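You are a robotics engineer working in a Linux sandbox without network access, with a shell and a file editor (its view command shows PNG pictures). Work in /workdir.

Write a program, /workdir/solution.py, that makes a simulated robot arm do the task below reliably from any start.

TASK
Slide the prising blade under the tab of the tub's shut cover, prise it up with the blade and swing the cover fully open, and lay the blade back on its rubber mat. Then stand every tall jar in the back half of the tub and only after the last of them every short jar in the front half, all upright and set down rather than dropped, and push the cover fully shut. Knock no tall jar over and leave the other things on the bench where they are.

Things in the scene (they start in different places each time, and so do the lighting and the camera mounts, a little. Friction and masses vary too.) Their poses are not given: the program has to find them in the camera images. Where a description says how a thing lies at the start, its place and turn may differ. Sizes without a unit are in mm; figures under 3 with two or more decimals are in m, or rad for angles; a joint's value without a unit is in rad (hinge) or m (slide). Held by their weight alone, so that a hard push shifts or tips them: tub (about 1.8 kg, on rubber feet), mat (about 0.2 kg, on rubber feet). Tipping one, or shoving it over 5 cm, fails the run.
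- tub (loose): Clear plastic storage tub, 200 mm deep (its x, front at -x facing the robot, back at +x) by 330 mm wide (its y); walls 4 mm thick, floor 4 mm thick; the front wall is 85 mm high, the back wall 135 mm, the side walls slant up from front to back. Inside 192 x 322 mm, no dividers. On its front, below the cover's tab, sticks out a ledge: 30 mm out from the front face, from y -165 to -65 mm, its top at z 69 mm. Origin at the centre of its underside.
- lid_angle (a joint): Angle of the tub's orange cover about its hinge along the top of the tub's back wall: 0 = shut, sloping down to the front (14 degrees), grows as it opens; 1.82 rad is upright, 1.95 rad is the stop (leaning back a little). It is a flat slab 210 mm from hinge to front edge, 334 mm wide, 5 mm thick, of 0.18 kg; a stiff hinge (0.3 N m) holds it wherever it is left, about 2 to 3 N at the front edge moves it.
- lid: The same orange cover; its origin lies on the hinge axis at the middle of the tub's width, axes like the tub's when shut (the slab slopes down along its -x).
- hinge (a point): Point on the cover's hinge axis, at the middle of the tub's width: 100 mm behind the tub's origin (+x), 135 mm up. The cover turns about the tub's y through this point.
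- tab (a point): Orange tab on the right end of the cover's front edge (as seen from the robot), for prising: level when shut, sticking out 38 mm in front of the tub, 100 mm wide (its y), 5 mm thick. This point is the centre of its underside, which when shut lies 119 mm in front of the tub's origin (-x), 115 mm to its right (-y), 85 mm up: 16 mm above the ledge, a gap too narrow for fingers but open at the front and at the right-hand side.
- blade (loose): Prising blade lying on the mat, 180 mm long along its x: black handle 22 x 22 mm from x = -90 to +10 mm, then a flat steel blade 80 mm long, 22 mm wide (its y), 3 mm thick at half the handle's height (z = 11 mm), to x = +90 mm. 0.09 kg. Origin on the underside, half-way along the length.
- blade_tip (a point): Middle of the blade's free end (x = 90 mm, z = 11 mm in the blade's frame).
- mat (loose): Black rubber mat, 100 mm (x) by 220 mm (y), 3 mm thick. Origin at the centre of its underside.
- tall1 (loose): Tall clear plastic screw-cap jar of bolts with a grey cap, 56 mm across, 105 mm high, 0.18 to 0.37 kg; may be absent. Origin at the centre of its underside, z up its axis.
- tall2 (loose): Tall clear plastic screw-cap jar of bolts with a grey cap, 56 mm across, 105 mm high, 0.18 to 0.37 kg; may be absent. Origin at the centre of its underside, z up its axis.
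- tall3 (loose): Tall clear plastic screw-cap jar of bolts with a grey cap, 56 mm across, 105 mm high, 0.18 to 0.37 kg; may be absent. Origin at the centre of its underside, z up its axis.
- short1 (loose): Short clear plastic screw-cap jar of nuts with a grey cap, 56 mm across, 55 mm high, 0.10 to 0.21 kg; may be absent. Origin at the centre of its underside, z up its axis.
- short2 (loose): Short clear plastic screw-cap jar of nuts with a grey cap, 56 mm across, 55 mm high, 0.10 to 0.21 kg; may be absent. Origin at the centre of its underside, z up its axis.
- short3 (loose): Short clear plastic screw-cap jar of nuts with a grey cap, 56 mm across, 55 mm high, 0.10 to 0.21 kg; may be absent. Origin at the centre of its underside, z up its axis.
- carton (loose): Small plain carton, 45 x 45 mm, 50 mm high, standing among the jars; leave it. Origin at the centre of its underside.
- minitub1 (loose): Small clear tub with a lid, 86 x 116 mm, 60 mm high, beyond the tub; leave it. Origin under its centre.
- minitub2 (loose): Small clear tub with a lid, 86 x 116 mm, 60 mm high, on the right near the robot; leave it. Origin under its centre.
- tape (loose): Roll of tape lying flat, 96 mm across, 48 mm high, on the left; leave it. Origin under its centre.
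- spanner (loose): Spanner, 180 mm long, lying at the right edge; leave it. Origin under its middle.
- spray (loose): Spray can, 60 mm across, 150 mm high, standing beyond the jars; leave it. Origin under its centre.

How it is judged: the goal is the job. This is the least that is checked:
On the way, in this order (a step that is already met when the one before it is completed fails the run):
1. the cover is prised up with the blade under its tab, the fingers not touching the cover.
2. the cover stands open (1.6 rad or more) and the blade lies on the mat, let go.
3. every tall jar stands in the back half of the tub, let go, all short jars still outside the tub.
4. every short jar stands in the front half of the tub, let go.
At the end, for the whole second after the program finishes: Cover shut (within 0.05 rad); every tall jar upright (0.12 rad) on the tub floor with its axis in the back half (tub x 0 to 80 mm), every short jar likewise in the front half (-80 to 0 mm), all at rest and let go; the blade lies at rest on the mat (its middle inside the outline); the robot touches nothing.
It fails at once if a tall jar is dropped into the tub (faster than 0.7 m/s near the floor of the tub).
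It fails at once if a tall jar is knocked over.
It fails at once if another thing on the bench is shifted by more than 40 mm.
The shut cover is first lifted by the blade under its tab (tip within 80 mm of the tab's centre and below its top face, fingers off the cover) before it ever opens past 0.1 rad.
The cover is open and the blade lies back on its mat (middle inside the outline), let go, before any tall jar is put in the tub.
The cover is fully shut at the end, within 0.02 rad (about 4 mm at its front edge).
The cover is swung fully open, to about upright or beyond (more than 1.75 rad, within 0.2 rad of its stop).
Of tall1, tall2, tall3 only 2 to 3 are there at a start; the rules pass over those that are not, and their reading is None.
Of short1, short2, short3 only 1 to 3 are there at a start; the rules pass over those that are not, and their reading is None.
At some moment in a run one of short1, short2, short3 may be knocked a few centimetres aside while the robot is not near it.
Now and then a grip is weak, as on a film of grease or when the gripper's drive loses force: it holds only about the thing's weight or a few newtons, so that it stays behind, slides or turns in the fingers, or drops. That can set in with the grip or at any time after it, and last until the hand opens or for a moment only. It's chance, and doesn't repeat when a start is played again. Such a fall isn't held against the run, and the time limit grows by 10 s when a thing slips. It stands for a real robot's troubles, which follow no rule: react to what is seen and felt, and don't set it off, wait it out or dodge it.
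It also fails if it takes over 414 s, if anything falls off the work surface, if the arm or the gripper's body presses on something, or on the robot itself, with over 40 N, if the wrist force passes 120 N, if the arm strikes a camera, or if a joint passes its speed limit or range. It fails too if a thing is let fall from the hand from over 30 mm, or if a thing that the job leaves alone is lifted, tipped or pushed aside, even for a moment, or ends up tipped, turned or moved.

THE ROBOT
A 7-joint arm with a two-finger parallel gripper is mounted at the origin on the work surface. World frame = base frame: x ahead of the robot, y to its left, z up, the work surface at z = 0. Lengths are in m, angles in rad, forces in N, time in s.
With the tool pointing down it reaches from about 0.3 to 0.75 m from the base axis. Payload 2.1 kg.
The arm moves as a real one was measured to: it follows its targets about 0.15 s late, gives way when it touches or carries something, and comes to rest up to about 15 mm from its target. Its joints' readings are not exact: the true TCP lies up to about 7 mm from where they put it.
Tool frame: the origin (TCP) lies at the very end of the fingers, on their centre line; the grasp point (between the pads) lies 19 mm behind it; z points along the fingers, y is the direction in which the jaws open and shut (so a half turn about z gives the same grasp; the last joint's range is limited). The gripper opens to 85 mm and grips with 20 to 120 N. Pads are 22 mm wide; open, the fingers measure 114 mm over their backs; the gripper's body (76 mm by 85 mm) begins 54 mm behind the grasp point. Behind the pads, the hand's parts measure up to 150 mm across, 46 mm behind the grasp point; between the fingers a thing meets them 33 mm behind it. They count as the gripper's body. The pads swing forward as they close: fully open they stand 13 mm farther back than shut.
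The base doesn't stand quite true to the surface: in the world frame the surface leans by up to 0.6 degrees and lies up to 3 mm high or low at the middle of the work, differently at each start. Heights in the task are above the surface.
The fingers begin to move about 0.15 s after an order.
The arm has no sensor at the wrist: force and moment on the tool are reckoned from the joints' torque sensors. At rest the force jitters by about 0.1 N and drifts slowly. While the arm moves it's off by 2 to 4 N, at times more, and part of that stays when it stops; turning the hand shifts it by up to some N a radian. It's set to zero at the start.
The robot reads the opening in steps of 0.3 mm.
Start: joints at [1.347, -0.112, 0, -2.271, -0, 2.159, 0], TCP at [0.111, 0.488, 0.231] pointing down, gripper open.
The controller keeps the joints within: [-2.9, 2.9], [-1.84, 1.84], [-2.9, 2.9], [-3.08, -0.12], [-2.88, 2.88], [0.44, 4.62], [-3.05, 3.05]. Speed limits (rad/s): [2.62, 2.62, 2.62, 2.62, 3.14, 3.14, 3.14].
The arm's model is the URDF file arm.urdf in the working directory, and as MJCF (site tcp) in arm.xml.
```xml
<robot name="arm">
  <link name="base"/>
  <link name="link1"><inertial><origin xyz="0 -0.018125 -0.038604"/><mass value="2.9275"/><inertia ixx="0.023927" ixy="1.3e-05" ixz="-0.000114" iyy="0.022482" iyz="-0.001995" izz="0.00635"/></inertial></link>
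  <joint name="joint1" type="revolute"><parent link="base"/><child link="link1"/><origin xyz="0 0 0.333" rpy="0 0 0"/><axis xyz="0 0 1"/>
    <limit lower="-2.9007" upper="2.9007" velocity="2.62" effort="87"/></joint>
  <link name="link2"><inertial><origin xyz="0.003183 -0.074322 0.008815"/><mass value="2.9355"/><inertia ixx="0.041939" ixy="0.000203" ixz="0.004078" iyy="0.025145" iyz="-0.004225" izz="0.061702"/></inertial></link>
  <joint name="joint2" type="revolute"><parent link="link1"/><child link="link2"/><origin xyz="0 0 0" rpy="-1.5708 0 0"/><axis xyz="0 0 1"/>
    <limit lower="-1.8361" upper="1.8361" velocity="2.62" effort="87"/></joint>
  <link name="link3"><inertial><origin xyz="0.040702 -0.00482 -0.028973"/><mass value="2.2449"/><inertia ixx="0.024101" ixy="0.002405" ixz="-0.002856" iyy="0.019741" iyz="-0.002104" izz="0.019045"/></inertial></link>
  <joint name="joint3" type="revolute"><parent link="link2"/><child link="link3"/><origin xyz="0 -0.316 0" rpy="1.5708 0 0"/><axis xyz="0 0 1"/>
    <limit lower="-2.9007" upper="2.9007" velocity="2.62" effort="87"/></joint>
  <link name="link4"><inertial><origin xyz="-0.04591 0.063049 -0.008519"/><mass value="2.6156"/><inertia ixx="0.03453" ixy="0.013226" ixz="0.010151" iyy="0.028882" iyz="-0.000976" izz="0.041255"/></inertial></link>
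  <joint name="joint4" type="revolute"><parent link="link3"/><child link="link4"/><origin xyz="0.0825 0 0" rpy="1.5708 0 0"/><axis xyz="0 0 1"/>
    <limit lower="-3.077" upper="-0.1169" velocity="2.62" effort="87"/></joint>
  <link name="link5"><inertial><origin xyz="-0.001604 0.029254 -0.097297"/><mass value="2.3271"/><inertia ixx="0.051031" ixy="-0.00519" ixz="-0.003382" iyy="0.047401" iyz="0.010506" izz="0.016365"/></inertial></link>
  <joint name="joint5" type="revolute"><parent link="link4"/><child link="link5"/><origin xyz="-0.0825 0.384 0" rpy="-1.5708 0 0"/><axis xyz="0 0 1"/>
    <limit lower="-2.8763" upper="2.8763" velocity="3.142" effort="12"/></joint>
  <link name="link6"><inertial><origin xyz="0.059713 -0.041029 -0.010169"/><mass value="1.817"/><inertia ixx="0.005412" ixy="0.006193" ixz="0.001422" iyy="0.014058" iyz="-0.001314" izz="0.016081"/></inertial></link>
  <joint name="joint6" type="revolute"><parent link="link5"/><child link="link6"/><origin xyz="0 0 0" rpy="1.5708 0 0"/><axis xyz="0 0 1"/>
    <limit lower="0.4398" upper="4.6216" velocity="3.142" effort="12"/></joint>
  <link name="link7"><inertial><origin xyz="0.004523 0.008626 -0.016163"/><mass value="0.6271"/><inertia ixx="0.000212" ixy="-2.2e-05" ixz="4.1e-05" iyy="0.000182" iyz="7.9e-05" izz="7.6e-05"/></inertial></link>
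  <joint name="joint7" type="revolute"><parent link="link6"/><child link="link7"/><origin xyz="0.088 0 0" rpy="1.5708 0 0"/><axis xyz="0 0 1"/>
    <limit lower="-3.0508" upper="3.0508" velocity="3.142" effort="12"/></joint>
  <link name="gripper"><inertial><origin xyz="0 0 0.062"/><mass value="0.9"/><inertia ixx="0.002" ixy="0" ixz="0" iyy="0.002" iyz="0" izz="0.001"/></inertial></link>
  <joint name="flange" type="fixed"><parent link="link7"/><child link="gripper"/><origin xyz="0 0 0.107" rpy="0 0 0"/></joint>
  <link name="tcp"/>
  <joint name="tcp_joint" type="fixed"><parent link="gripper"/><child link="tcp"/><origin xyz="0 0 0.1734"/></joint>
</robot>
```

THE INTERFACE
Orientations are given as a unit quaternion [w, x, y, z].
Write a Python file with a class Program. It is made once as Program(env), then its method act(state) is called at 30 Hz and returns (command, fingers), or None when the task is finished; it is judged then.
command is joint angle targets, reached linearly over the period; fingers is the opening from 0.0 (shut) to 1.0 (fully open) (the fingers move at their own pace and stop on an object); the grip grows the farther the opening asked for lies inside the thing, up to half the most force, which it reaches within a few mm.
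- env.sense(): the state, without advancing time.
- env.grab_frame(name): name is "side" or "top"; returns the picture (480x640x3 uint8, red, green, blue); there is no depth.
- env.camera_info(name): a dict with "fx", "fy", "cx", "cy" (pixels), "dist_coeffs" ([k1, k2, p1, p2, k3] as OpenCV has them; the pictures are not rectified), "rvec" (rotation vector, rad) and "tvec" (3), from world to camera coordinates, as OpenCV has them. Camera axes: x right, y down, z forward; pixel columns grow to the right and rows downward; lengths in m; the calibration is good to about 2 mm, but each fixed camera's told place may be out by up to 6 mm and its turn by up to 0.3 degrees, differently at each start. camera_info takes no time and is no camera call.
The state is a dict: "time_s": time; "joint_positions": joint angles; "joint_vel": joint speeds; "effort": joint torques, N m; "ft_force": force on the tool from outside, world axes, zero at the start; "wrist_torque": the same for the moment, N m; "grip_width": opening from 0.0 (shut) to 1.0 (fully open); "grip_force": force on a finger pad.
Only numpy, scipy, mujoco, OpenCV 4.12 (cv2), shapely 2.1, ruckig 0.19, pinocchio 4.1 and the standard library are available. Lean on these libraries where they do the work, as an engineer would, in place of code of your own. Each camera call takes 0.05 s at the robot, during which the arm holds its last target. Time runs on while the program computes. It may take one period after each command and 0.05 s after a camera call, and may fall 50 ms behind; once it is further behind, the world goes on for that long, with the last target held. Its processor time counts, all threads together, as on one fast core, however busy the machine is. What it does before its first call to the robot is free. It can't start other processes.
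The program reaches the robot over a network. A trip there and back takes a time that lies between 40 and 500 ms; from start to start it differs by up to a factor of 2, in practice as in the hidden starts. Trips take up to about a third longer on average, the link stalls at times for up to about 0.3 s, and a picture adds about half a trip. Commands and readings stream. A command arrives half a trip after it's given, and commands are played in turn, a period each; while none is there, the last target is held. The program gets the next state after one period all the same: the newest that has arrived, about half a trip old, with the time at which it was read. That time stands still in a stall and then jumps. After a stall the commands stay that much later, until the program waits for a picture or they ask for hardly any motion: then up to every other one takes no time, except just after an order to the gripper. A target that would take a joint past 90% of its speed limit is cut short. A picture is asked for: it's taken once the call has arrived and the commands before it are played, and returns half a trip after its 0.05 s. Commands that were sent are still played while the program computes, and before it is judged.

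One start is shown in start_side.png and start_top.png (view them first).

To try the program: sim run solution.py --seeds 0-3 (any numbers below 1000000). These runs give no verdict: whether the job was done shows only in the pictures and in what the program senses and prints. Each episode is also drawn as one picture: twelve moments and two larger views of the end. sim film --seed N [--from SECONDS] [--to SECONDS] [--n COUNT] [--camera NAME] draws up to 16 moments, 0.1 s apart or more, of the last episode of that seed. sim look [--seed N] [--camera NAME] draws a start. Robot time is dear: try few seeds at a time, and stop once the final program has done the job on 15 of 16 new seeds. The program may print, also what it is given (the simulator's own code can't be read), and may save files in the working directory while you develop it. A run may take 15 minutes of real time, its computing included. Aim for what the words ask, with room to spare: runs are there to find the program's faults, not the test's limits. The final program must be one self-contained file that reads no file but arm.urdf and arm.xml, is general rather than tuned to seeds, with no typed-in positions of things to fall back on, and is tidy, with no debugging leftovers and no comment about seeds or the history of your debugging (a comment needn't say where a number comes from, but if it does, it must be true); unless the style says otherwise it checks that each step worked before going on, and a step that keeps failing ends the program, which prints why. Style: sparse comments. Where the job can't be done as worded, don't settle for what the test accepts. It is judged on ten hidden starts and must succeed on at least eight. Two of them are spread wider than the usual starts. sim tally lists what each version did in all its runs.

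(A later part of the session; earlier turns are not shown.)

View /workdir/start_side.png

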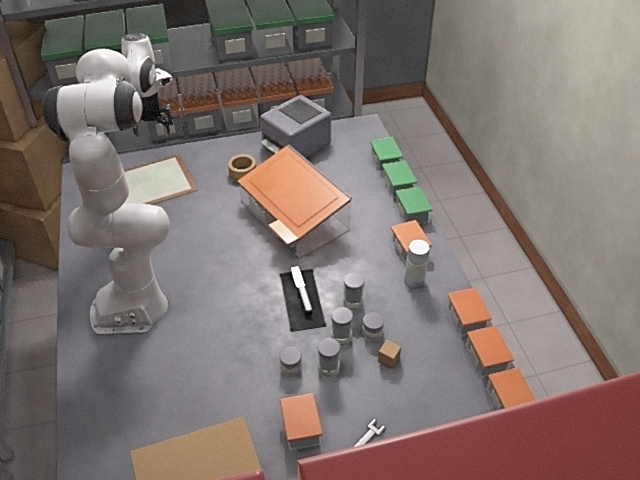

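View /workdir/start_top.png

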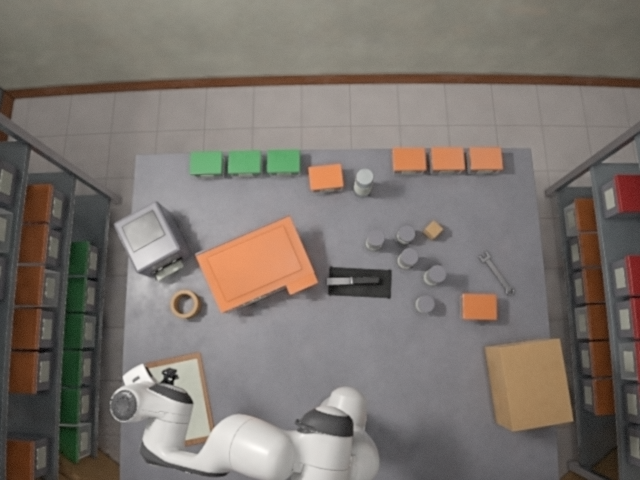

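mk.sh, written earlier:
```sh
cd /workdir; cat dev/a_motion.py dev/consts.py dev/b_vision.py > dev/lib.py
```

```bash
cd /workdir; python - <<'E'
s=open('dev/b_vision.py').read()
s=s.replace('''    return map_coordinates(image, [pixels[..., 1], pixels[..., 0]], order=1, mode="nearest")
''','''    return map_coordinates(image, [pixels[..., 1], pixels[..., 0]], order=1, mode="nearest")
''')
s=s.replace('''    @cached_property
    def orange''','''    @cached_property
    def log(self):
        return cv2.GaussianBlur(np.log(self.grey + 10), (0, 0), 0.5)

    @cached_property
    def orange''')
a=s.index('def cap_candidates')
s=s[:a]+'''def cap_candidates(view, z, least):
    """Points at height z that are seen in line with a plain grey disc of a cap's size."""
    cell = 0.002
    log = cv2.GaussianBlur(np.log(view.plan(view.rgb, z, cell).clip(0) + 10), (0, 0), 1.0)
    gx, gy = (cv2.Sobel(log, -1, *order, scale=1 / 8) for order in ((1, 0), (0, 1)))
    xx, yy, xy = (gx * gx).mean(axis=2), (gy * gy).mean(axis=2), (gx * gy).mean(axis=2)
    norm = xx + yy + 0.004 ** 2
    y, x = np.mgrid[-18:19, -18:19]
    radius, angle = np.hypot(x, y), 2 * np.arctan2(y, x)
    ring = np.exp(-(radius - JAR_RADIUS / cell) ** 2)
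    ring /= ring.sum()
    disc = (radius < 9) / np.sum(radius < 9)
    score = cv2.filter2D((xx - yy) / norm, -1, ring * np.cos(angle)) + cv2.filter2D(2 * xy / norm, -1, ring * np.sin(angle))
    score -= 30 * np.maximum(cv2.filter2D(np.sqrt(xx + yy), -1, disc) - 0.006, 0)
    score -= cv2.filter2D(view.plan(view.colour, z, cell), -1, disc) > 0.25
    rows, columns = np.nonzero((score == cv2.dilate(score, np.ones((7, 7)))) & (score > least))
    return np.c_[BENCH[0] + cell * np.c_[columns, rows], np.full(len(rows), z)]


def jar_cues(view, bases, height):
    """Evidence in one picture for a jar of this height at each base point; coloured things hide it."""
    toward = (view.camera.centre - bases) * [1, 1, 0]
    toward /= np.linalg.norm(toward, axis=1, keepdims=True)
    axes = np.stack([toward, np.cross(UP, toward), np.broadcast_to(UP, toward.shape)], axis=1)

    def world(curve):
        return bases[:, None] + curve @ axes

    def near(z, radius=JAR_RADIUS, half=1.1):
        return arc(z * UP, radius, -half, half, 9)

    def along(*curves):
        curves = np.stack([world(curve) for curve in curves], axis=1)
        return view.alignment(curves).mean(axis=(1, 2))

    def flanks(radius, low, high):
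        return along(*(np.linspace([0, y, low], [0, y, high], 5) for y in (-radius, radius)))

    def seen(image, curve):
        return sample(image, view.camera.project(world(curve)))

    def ring(radius):
        return seen(view.log, arc(height * UP, radius, count=17))

    cap, label = ring(0.012), seen(view.log, near(0.024, half=0.7)).mean(axis=1)
    neck = seen(view.log, near(0.5 * height + 0.016, half=0.5)).mean(axis=1)
    inner, edge, outer = ring(0.024), ring(JAR_RADIUS), ring(0.032)
    tone = cap.mean(axis=1)
    upper = [np.ones(len(bases)),
             along(near(height, half=1.5)),
             along(near(height, -JAR_RADIUS, 1.5)),
             along(near(height - 0.012)),
             np.log(np.abs(np.diff(cap)).mean(axis=1) + np.abs(ring(0.02) - cap).mean(axis=1) + 0.01),
             np.log(np.abs(outer - inner).mean(axis=1) + 0.02),
             np.log(np.abs(ring(0.036) - outer).mean(axis=1) + 0.02),
             np.log(np.abs(edge - inner).mean(axis=1) + 0.02),
             np.abs(tone - np.median(ring(0.08), axis=1)),
             np.tanh(3 * (tone - neck))]
    lower = [np.ones(len(bases)),
             along(near(0.037)),
             along(near(0.01)),
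             along(near(-0.003)),
             along(near(-0.03)),
             flanks(JAR_RADIUS, 0.01, 0.037),
             flanks(0.025, 0.037, height - 0.005),
             np.tanh(3 * (label - neck)),
             np.tanh(3 * (label - seen(view.log, near(0.003, half=0.7)).mean(axis=1)))]
    visible = [np.mean(seen(view.colour, curve) < 0.25, axis=1) for curve in (arc(height * UP, 0.02, count=9), near(0.02))]
    return np.array([cue * v for cues, v in zip((upper, lower), visible) for cue in cues]).T
'''
open('dev/b_vision.py','w').write(s)
E
sh dev/mk.sh; cat > dev/j4.py <<'E'
from off import *
from multiprocessing import Pool
def one(s):
    top,side,tub,mat,q=views(s);R=[]
    C=cap_candidates(top,.08,.27)
    for h in(.055,.105):
        B=np.r_[[top.camera.slide(c,h) for c in C],cap_candidates(side,h,.45)]
        B=B[(B[:,0]>.2)&(B[:,0]<.92)&(B[:,1]>-.65)&(B[:,1]<.3)]
        O=B[:,None]+np.c_[grid(.003,.001),np.zeros(49)];a=top.alignment(arc(O,.028,count=25)).mean(-1);B=O[np.arange(len(B)),a.argmax(1)]
        O=B[:,None]+np.c_[grid(.004,.002),np.zeros(25)];a=side.alignment(arc(O,.028,count=25)).mean(-1);S=O[np.arange(len(B)),a.argmax(1)]
        R.append((B,np.c_[jar_cues(top,B-h*UP,h),jar_cues(side,S-h*UP,h)]))
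    return R
if __name__=='__main__':
    import time;t=time.time();r=one(0);print(time.time()-t,len(r[0][0]))
    pickle.dump(Pool(4).map(one,range(48)),open('data/feat2.pkl','wb'))
E
python dev/j4.py; cat > dev/j5.py <<'E'
from off import *
from scipy.optimize import minimize
D=pickle.load(open('data/feat.pkl','rb'));F=pickle.load(open('data/feat2.pkl','rb'));LAB=pickle.load(open('data/lab.pkl','rb'))
import os
if os.path.exists('data/truth.pkl'):TR=pickle.load(open('data/truth.pkl','rb'))
else:TR=[[(p,k) for p,k,v in l if k<2 and v>1.2] for l in LAB]
NT=19
def data(seeds,k):
    X=[];Y=[]
    for s in seeds:
        B,f=F[s][k];y=np.zeros(len(B));use=np.ones(len(B),bool)
        for p,c in TR[s]:
            if c==k:
                d=np.linalg.norm((B-p)[:,:2],axis=1);y[d<.003]=1;use&=(d<.003)|(d>.008)
        X.append(f[use]);Y.append(y[use]);g=f[use].copy();g[:,NT:]=0;far=B[use,1]<-.22;X.append(g[far]);Y.append(y[use][far])
        g=f[use].copy();g[:,NT+10:]=0;X.append(g[far]);Y.append(y[use][far])
    return np.vstack(X),np.concatenate(Y)
def train(X,Y,lam=.05):
    sg=2*Y-1;wt=np.where(Y>0,2,1.)
    def f(w):
        m=sg*(X@w);return (wt*np.logaddexp(0,-m)).sum()+lam*w[1:]@w[1:],-X.T@(wt*sg/(1+np.exp(np.clip(m,-50,50))))+2*lam*np.r_[0,w[1:]]
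    return minimize(f,np.zeros(X.shape[1]),jac=True,method='L-BFGS-B',options={'maxiter':3000}).x
def detect(s,W,hide=0):
    c=[]
    for k in(0,1):
        B,f=F[s][k];f=f.copy()
        if hide:f[B[:,1]<-.27,NT:]=0
        c+=[(v,k,p) for v,p in zip(f@W[k],B)]
    c.sort(key=lambda x:-x[0]);out=[]
    for v,k,p in c:
        if v>-4 and all(np.linalg.norm((p-q)[:2])>.055 for _,_,q,_ in out):
            out.append((v,k,p,v-max([-20]+[w for w,j,q in c if j!=k and np.linalg.norm((p-q)[:2])<.04])))
    return out
if __name__=='__main__':
  T=[];NEW=[None]*48;pos=[];neg=[]
  for fold in range(4):
    W=[train(*data([s for s in range(48) if s%4!=fold],k)) for k in(0,1)]
    for s in range(fold,48,4):
        NEW[s]=out=detect(s,W)
        for hide in(0,1):
          o=detect(s,W,hide)
          for v,k,p,m in o:
            t=[c for q,c in TR[s] if np.linalg.norm((p-q)[:2])<(.006 if c==k else .03)]
            if not t:print(s,hide,'extra',k,p,round(v,1),round(m,1)) if v>-2.5 else 0
            elif t[0]!=k or v<1.5 or m<3:print(s,hide,'weak' if t[0]==k else 'WRONG',k,p,round(v,1),round(m,1))
          for q,c in TR[s]:
            if not any(np.linalg.norm((p-q)[:2])<.03 for _,_,p,_ in o):print(s,hide,'MISS',c,q)
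  for s in range(48):
    n=[sum(v>0 and k==j for v,k,p,m in NEW[s]) for j in(0,1)]
    if not(1<=n[0]<=3 and 2<=n[1]<=3):print('count',s,n)
  pickle.dump(NEW,open('data/new.pkl','wb'))
  W=np.array([train(*data(range(48),k)) for k in(0,1)]);np.save('data/W.npy',W);print(W.reshape(2,2,-1))
E
python dev/j5.py
```

```text
1.3757658004760742 38
0 0 weak 0 [ 0.45 -0.41  0.05] 0.6 11.5
0 1 weak 1 [ 0.37 -0.28  0.1 ] 0.5 1.5
4 1 weak 0 [ 0.47 -0.31  0.06] 0.5 2.6
8 0 extra 0 [ 0.6  -0.19  0.06] 1.5 12.5
8 0 weak 0 [ 0.64 -0.28  0.05] 0.9 12.9
8 1 weak 1 [ 0.49 -0.42  0.1 ] 2.3 1.0
8 1 extra 0 [ 0.6  -0.19  0.06] 1.5 12.5
8 1 weak 1 [ 0.39 -0.4   0.1 ] 1.0 2.6
8 1 weak 0 [ 0.64 -0.28  0.05] 0.6 12.6
12 0 extra 1 [ 0.49 -0.61  0.1 ] 1.5 3.0
12 0 weak 0 [ 0.46 -0.53  0.06] 1.3 15.4
12 0 weak 0 [ 0.48 -0.41  0.05] -0.3 11.2
12 0 weak 0 [ 0.59 -0.39  0.06] -2.3 7.6
12 1 extra 1 [ 0.49 -0.61  0.1 ] 1.5 3.0
12 1 WRONG 0 [ 0.32 -0.37  0.05] 0.3 0.1
12 1 weak 0 [ 0.46 -0.52  0.05] -0.6 2.0
12 1 extra 0 [ 0.58 -0.4   0.05] -1.7 3.8
12 1 weak 0 [ 0.48 -0.41  0.05] -2.2 0.2
16 0 weak 1 [ 0.45 -0.4   0.1 ] 0.3 0.0
16 0 weak 1 [ 0.52 -0.34  0.1 ] -0.2 4.8
16 1 weak 1 [ 0.52 -0.34  0.1 ] 3.2 2.2
16 1 WRONG 0 [ 0.29 -0.33  0.05] 2.4 1.1
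16 1 weak 1 [ 0.45 -0.4   0.1 ] 2.0 1.8
20 0 extra 1 [ 0.67 -0.24  0.1 ] 4.4 10.3
20 0 weak 0 [ 0.54 -0.36  0.05] -0.3 7.0
20 0 weak 0 [ 0.45 -0.38  0.05] -1.1 6.9
20 1 extra 1 [ 0.67 -0.24  0.1 ] 4.4 10.3
20 1 weak 0 [ 0.54 -0.36  0.05] 0.6 1.7
20 1 weak 0 [ 0.45 -0.38  0.05] -0.2 0.2
20 1 WRONG 1 [ 0.6  -0.31  0.1 ] -0.6 0.2
24 0 extra 0 [ 0.33 -0.34  0.06] 6.1 15.4
24 1 extra 0 [ 0.33 -0.34  0.06] 3.6 3.1
28 0 extra 1 [ 0.69 -0.11  0.1 ] 4.4 15.5
28 0 extra 0 [ 0.67 -0.23  0.05] 0.7 14.2
28 0 weak 0 [ 0.42 -0.24  0.06] 0.6 20.6
28 0 extra 0 [ 0.87 -0.51  0.05] 0.1 5.0
28 0 extra 0 [ 0.91 -0.44  0.05] -1.8 1.5
28 1 extra 1 [ 0.69 -0.11  0.1 ] 4.4 15.5
28 1 extra 0 [ 0.67 -0.23  0.05] 0.7 14.2
28 1 weak 0 [ 0.42 -0.24  0.06] 0.6 14.7
28 1 extra 0 [ 0.87 -0.51  0.05] 0.1 5.0
28 1 extra 0 [ 0.91 -0.44  0.05] -1.8 1.5
32 0 WRONG 1 [ 0.55 -0.39  0.11] 3.3 3.9
32 0 WRONG 0 [ 0.46 -0.45  0.05] -0.9 4.0
32 1 WRONG 1 [ 0.55 -0.39  0.11] 4.5 5.1
32 1 WRONG 0 [ 0.46 -0.45  0.05] -0.9 4.0
36 0 extra 1 [ 0.61 -0.34  0.1 ] -1.8 9.2
36 1 weak 1 [ 0.5 -0.4  0.1] 2.3 1.2
36 1 extra 1 [ 0.61 -0.34  0.1 ] 0.3 1.3
36 1 weak 0 [ 0.58 -0.42  0.06] -1.0 2.4
36 1 extra 1 [ 0.43 -0.43  0.1 ] -2.3 8.4
40 0 WRONG 1 [ 0.45 -0.54  0.1 ] 4.5 3.9
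40 1 WRONG 1 [ 0.45 -0.54  0.1 ] 4.5 3.9
40 1 weak 0 [ 0.56 -0.35  0.05] 1.4 2.7
1 1 weak 1 [ 0.55 -0.32  0.1 ] 3.8 1.1
1 1 weak 0 [ 0.33 -0.33  0.05] -0.3 1.5
5 0 extra 1 [ 0.34 -0.34  0.1 ] 4.0 6.5
5 1 extra 1 [ 0.34 -0.34  0.1 ] -0.4 2.2
9 0 extra 0 [ 0.48 -0.24  0.06] 3.0 16.3
9 1 extra 0 [ 0.48 -0.24  0.06] 3.0 16.3
13 1 weak 0 [ 0.53 -0.34  0.05] 1.3 3.0
17 0 WRONG 1 [ 0.6  -0.34  0.1 ] 4.3 4.5
17 1 WRONG 1 [ 0.6  -0.34  0.1 ] 3.9 4.1
17 1 weak 1 [ 0.51 -0.31  0.1 ] -0.2 1.2
21 0 extra 0 [ 0.88 -0.43  0.06] -1.3 18.7
21 0 extra 0 [ 0.83 -0.03  0.06] -1.9 18.1
21 1 extra 0 [ 0.88 -0.43  0.06] 1.0 21.0
21 1 extra 0 [ 0.83 -0.03  0.06] -1.9 18.1
25 0 extra 0 [ 0.38 -0.35  0.06] 7.0 14.2
25 0 extra 0 [ 0.67 -0.11  0.06] 4.1 16.3
25 0 extra 1 [ 0.6  -0.29  0.1 ] 4.1 13.0
25 0 extra 1 [ 0.52 -0.4   0.1 ] 0.3 9.3
25 1 extra 0 [ 0.67 -0.11  0.06] 4.1 16.3
25 1 extra 0 [ 0.38 -0.35  0.06] 1.1 2.1
25 1 extra 1 [ 0.6  -0.29  0.1 ] 0.3 1.4
25 1 extra 1 [ 0.52 -0.4   0.1 ] -1.8 1.0
29 0 weak 0 [ 0.68 -0.2   0.06] 0.4 13.9
29 1 weak 0 [ 0.68 -0.2   0.06] 0.4 13.9
29 1 extra 0 [ 0.52 -0.3   0.05] -2.4 0.1
33 0 WRONG 1 [ 0.37 -0.45  0.1 ] 4.6 2.4
33 0 extra 0 [ 0.64 -0.17  0.06] 4.0 18.4
33 0 extra 0 [ 0.42 -0.5   0.05] -2.4 5.9
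33 1 WRONG 1 [ 0.37 -0.45  0.1 ] 4.7 2.5
33 1 extra 0 [ 0.64 -0.17  0.06] 4.0 18.4
33 1 WRONG 1 [ 0.39 -0.32  0.1 ] 1.9 1.8
33 1 extra 0 [ 0.42 -0.5   0.05] -2.4 5.9
37 0 extra 0 [ 0.55 -0.43  0.05] 3.8 13.9
37 1 extra 0 [ 0.55 -0.43  0.05] 4.8 8.7
41 0 WRONG 1 [ 0.5  -0.48  0.1 ] -0.6 0.3
41 0 extra 0 [ 0.91 -0.    0.05] -2.1 4.6
41 1 weak 1 [ 0.56 -0.38  0.1 ] 2.5 2.9
41 1 weak 0 [ 0.42 -0.28  0.06] 1.1 0.0
41 1 WRONG 1 [ 0.5  -0.48  0.1 ] -0.4 0.6
41 1 extra 0 [ 0.91 -0.    0.05] -2.1 4.6
45 0 extra 1 [ 0.68 -0.07  0.1 ] -1.4 3.0
45 1 weak 0 [ 0.38 -0.47  0.06] 0.2 2.6
45 1 extra 1 [ 0.68 -0.07  0.1 ] -1.4 3.0
2 1 extra 0 [ 0.39 -0.39  0.05] -0.6 6.1
6 0 weak 0 [ 0.35 -0.35  0.05] 0.7 8.9
6 0 extra 0 [0.85 0.   0.06] -1.1 18.9
6 1 weak 1 [ 0.5 -0.4  0.1] 1.7 1.9
6 1 extra 0 [0.85 0.   0.06] -1.1 18.9
6 1 weak 0 [ 0.35 -0.35  0.05] -2.0 0.1
10 0 extra 1 [ 0.8  -0.08  0.11] -1.9 1.5
10 1 weak 1 [ 0.38 -0.36  0.1 ] 1.1 0.4
10 1 extra 1 [ 0.8  -0.08  0.11] -1.9 1.5
14 0 extra 0 [ 0.5  -0.42  0.05] 2.1 9.4
14 0 WRONG 1 [ 0.37 -0.42  0.1 ] 2.0 2.6
14 1 WRONG 1 [ 0.37 -0.42  0.1 ] 3.6 3.7
14 1 WRONG 0 [ 0.43 -0.32  0.05] 2.1 0.3
14 1 extra 0 [ 0.5  -0.42  0.05] 1.1 1.6
14 1 extra 0 [ 0.87 -0.29  0.05] -0.7 1.5
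18 0 extra 0 [ 0.32 -0.38  0.06] 5.5 11.6
18 1 WRONG 0 [ 0.58 -0.34  0.05] 6.0 1.2
18 1 weak 1 [ 0.47 -0.42  0.1 ] 5.3 2.5
18 1 weak 1 [ 0.49 -0.28  0.1 ] 4.3 0.8
18 1 extra 0 [ 0.32 -0.38  0.06] 2.8 1.5
22 0 extra 0 [ 0.66 -0.07  0.06] 1.7 9.1
22 0 extra 1 [0.88 0.15 0.1 ] -1.3 3.6
22 1 extra 0 [ 0.66 -0.07  0.06] 1.7 9.1
22 1 extra 1 [0.88 0.15 0.1 ] -1.3 3.6
26 0 extra 0 [ 0.65 -0.23  0.06] 1.5 12.6
26 0 weak 0 [ 0.44 -0.43  0.05] -2.5 10.9
26 1 weak 1 [ 0.36 -0.27  0.1 ] 2.2 2.1
26 1 extra 0 [ 0.65 -0.23  0.06] 1.5 12.6
26 1 WRONG 0 [ 0.57 -0.44  0.05] 1.4 0.1
26 1 weak 0 [ 0.44 -0.43  0.06] 0.1 4.6
30 0 extra 0 [ 0.69 -0.07  0.06] 2.7 17.5
30 0 extra 1 [ 0.68 -0.19  0.1 ] 0.5 6.5
30 1 extra 0 [ 0.69 -0.07  0.06] 2.7 17.5
30 1 extra 1 [ 0.68 -0.19  0.1 ] 0.5 6.5
30 1 extra 0 [ 0.49 -0.32  0.06] -0.7 1.2
34 0 extra 1 [ 0.47 -0.45  0.1 ] 2.7 0.8
34 0 extra 0 [ 0.56 -0.48  0.05] 0.7 0.9
34 0 extra 0 [ 0.87 -0.53  0.05] -1.1 2.8
34 0 extra 0 [ 0.87 -0.58  0.05] -1.6 3.5
34 1 extra 1 [ 0.47 -0.45  0.1 ] 2.7 0.8
34 1 extra 0 [ 0.56 -0.48  0.05] 0.7 0.9
34 1 weak 0 [ 0.53 -0.36  0.05] 0.1 2.8
34 1 extra 0 [ 0.87 -0.53  0.05] -1.1 2.8
34 1 extra 0 [ 0.87 -0.58  0.05] -1.6 3.5
34 1 extra 0 [ 0.49 -0.32  0.05] -2.3 8.9
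38 0 extra 0 [ 0.65 -0.08  0.05] 3.7 16.4
38 0 extra 0 [ 0.88 -0.55  0.05] -0.3 4.2
38 1 extra 0 [ 0.65 -0.08  0.05] 3.7 16.4
38 1 weak 1 [ 0.48 -0.48  0.1 ] 2.6 2.5
38 1 weak 1 [ 0.37 -0.35  0.1 ] 1.8 0.1
38 1 extra 0 [ 0.88 -0.55  0.05] -0.3 3.8
38 1 extra 0 [ 0.88 -0.43  0.05] -2.1 1.0
42 0 weak 1 [ 0.45 -0.43  0.1 ] 0.9 9.9
42 0 weak 0 [ 0.42 -0.35  0.06] -0.3 13.7
42 0 extra 0 [ 0.81 -0.14  0.05] -0.5 11.8
42 1 WRONG 0 [ 0.56 -0.48  0.05] 2.5 2.4
42 1 WRONG 0 [ 0.46 -0.44  0.05] 0.7 0.1
42 1 extra 0 [ 0.25 -0.52  0.05] -0.3 4.3
42 1 extra 0 [ 0.81 -0.14  0.05] -0.5 11.8
42 1 extra 0 [ 0.48 -0.35  0.05] -0.6 2.4
42 1 weak 0 [ 0.42 -0.35  0.06] -0.7 2.7
46 0 weak 0 [ 0.49 -0.48  0.05] 1.5 13.6
46 0 weak 1 [ 0.63 -0.31  0.1 ] 1.3 11.4
46 0 weak 1 [ 0.42 -0.33  0.1 ] 0.2 8.8
46 0 extra 0 [ 0.83 -0.11  0.05] -2.5 2.5
46 1 weak 0 [ 0.34 -0.4   0.05] 0.5 1.2
46 1 WRONG 0 [ 0.43 -0.34  0.05] -0.4 0.2
46 1 weak 1 [ 0.63 -0.31  0.1 ] -1.0 0.7
46 1 extra 0 [ 0.83 -0.11  0.05] -2.5 2.5
3 0 extra 1 [ 0.7  -0.06  0.1 ] 4.6 15.7
3 0 weak 0 [ 0.61 -0.25  0.06] 1.0 19.7
3 0 extra 1 [ 0.79 -0.07  0.1 ] -1.5 7.0
3 1 extra 1 [ 0.7  -0.06  0.1 ] 4.6 15.7
3 1 weak 0 [ 0.61 -0.25  0.06] 1.0 19.7
3 1 weak 0 [ 0.3  -0.33  0.06] 0.6 0.7
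3 1 extra 1 [ 0.79 -0.07  0.1 ] -1.5 7.0
7 0 weak 0 [ 0.4  -0.4   0.05] -0.3 13.5
7 0 extra 0 [0.91 0.21 0.05] -2.1 16.3
7 1 weak 1 [ 0.56 -0.33  0.1 ] 2.2 2.4
7 1 weak 0 [ 0.4  -0.4   0.05] 0.2 2.7
7 1 extra 0 [0.91 0.21 0.05] -2.1 16.3
11 1 weak 1 [ 0.31 -0.38  0.1 ] 2.0 1.4
11 1 weak 1 [ 0.55 -0.31  0.1 ] 0.9 0.4
15 0 weak 0 [ 0.53 -0.42  0.05] -0.6 6.1
15 1 WRONG 1 [ 0.53 -0.41  0.1 ] 1.5 5.3
15 1 weak 1 [ 0.55 -0.32  0.1 ] 1.0 0.5
15 1 WRONG 0 [ 0.44 -0.37  0.05] 0.8 1.3
15 1 weak 1 [ 0.31 -0.34  0.1 ] 0.2 1.9
19 0 extra 0 [ 0.48 -0.63  0.05] 0.0 9.1
19 0 weak 1 [ 0.69 -0.06  0.1 ] -0.3 4.3
19 1 WRONG 1 [ 0.51 -0.38  0.1 ] 2.1 1.8
19 1 weak 1 [ 0.31 -0.32  0.1 ] 1.2 2.3
19 1 extra 0 [ 0.48 -0.63  0.05] 0.0 9.1
19 1 weak 1 [ 0.69 -0.06  0.1 ] -0.3 4.3
23 0 WRONG 1 [ 0.5  -0.49  0.1 ] 8.5 8.7
23 0 extra 1 [ 0.49 -0.31  0.1 ] -0.1 10.5
23 0 extra 0 [ 0.46 -0.53  0.05] -1.6 11.3
23 0 extra 0 [ 0.9  -0.24  0.05] -2.3 9.1
23 1 weak 0 [ 0.63 -0.28  0.06] 3.3 1.4
23 1 WRONG 1 [ 0.5 -0.5  0.1] 1.9 2.1
23 1 extra 1 [ 0.88 -0.29  0.1 ] -1.0 2.9
23 1 extra 0 [ 0.46 -0.53  0.05] -1.6 4.2
27 0 weak 1 [ 0.46 -0.43  0.1 ] 1.6 0.6
27 0 weak 0 [ 0.32 -0.4   0.05] 1.0 12.4
27 0 extra 1 [0.88 0.14 0.1 ] -1.9 3.5
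27 1 weak 0 [ 0.55 -0.36  0.06] 1.1 5.4
27 1 extra 1 [0.88 0.14 0.1 ] -1.9 3.5
31 0 extra 0 [ 0.57 -0.61  0.05] -1.9 5.9
31 1 weak 0 [ 0.53 -0.43  0.06] 2.2 2.5
31 1 weak 0 [ 0.31 -0.36  0.05] 0.6 2.9
31 1 weak 1 [ 0.39 -0.41  0.1 ] -1.3 1.2
31 1 extra 0 [ 0.57 -0.61  0.05] -1.9 5.9
35 0 extra 0 [ 0.33 -0.37  0.06] 1.2 13.8
35 0 weak 1 [ 0.53 -0.46  0.1 ] 0.1 0.2
35 0 extra 1 [ 0.63 -0.34  0.1 ] -0.6 6.4
35 0 weak 0 [ 0.43 -0.47  0.05] -0.7 10.7
35 1 extra 1 [ 0.63 -0.34  0.1 ] 1.6 0.8
35 1 extra 0 [ 0.33 -0.37  0.06] -0.1 0.1
35 1 weak 0 [ 0.43 -0.47  0.05] -0.7 3.7
39 0 weak 0 [ 0.53 -0.46  0.05] -2.1 7.0
39 1 weak 1 [ 0.45 -0.4   0.1 ] 1.9 2.4
39 1 WRONG 0 [ 0.64 -0.32  0.05] 0.8 2.7
39 1 WRONG 1 [ 0.52 -0.44  0.1 ] 0.8 2.9
39 1 weak 1 [ 0.55 -0.37  0.1 ] -1.1 0.5
43 1 weak 1 [ 0.49 -0.51  0.1 ] 4.6 2.6
43 1 WRONG 1 [ 0.47 -0.32  0.1 ] 2.5 0.3
47 0 weak 1 [ 0.49 -0.41  0.1 ] 3.2 1.7
47 0 extra 0 [ 0.62 -0.35  0.06] 2.5 9.3
47 0 extra 1 [ 0.86 -0.41  0.1 ] 1.9 1.0
47 0 extra 0 [ 0.82 -0.06  0.06] -0.5 19.5
47 1 weak 1 [ 0.43 -0.31  0.1 ] 3.2 2.9
47 1 weak 1 [ 0.49 -0.41  0.1 ] 2.9 1.5
47 1 extra 1 [ 0.86 -0.41  0.1 ] 1.7 1.9
47 1 extra 0 [ 0.62 -0.35  0.06] 0.8 2.2
47 1 extra 0 [ 0.82 -0.06  0.06] -0.5 19.5
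count 30 [np.int64(2), np.int64(1)]
count 35 [np.int64(2), np.int64(1)]
count 36 [np.int64(1), np.int64(1)]
[[[ -8.82   4.45   4.68   4.03  -1.34   0.29  -0.73   1.74  -6.29   1.17  -0.36  -2.73   3.31  -3.3    2.58   0.33   0.01   1.79   3.88]
  [ -4.4   -0.8    3.36   2.98  -1.13  -1.66   0.41   1.51  -2.91   1.68  -2.35   0.35  -2.13   1.15   0.53   1.02   2.09   1.16   0.83]]

 [[-20.16  -0.3    3.97   3.74  -2.84   4.58  -2.06  -2.8   -6.04   1.56  -1.74   0.46   0.01   2.77   1.22   0.35   1.35   0.83   5.16]
  [ -8.08  -1.19   9.16   1.53  -1.98   0.38   1.86  -0.19  -1.97   1.36  -1.32  -2.5    0.73   0.2    0.95   0.7    4.82   0.44  -0.91]]]
```

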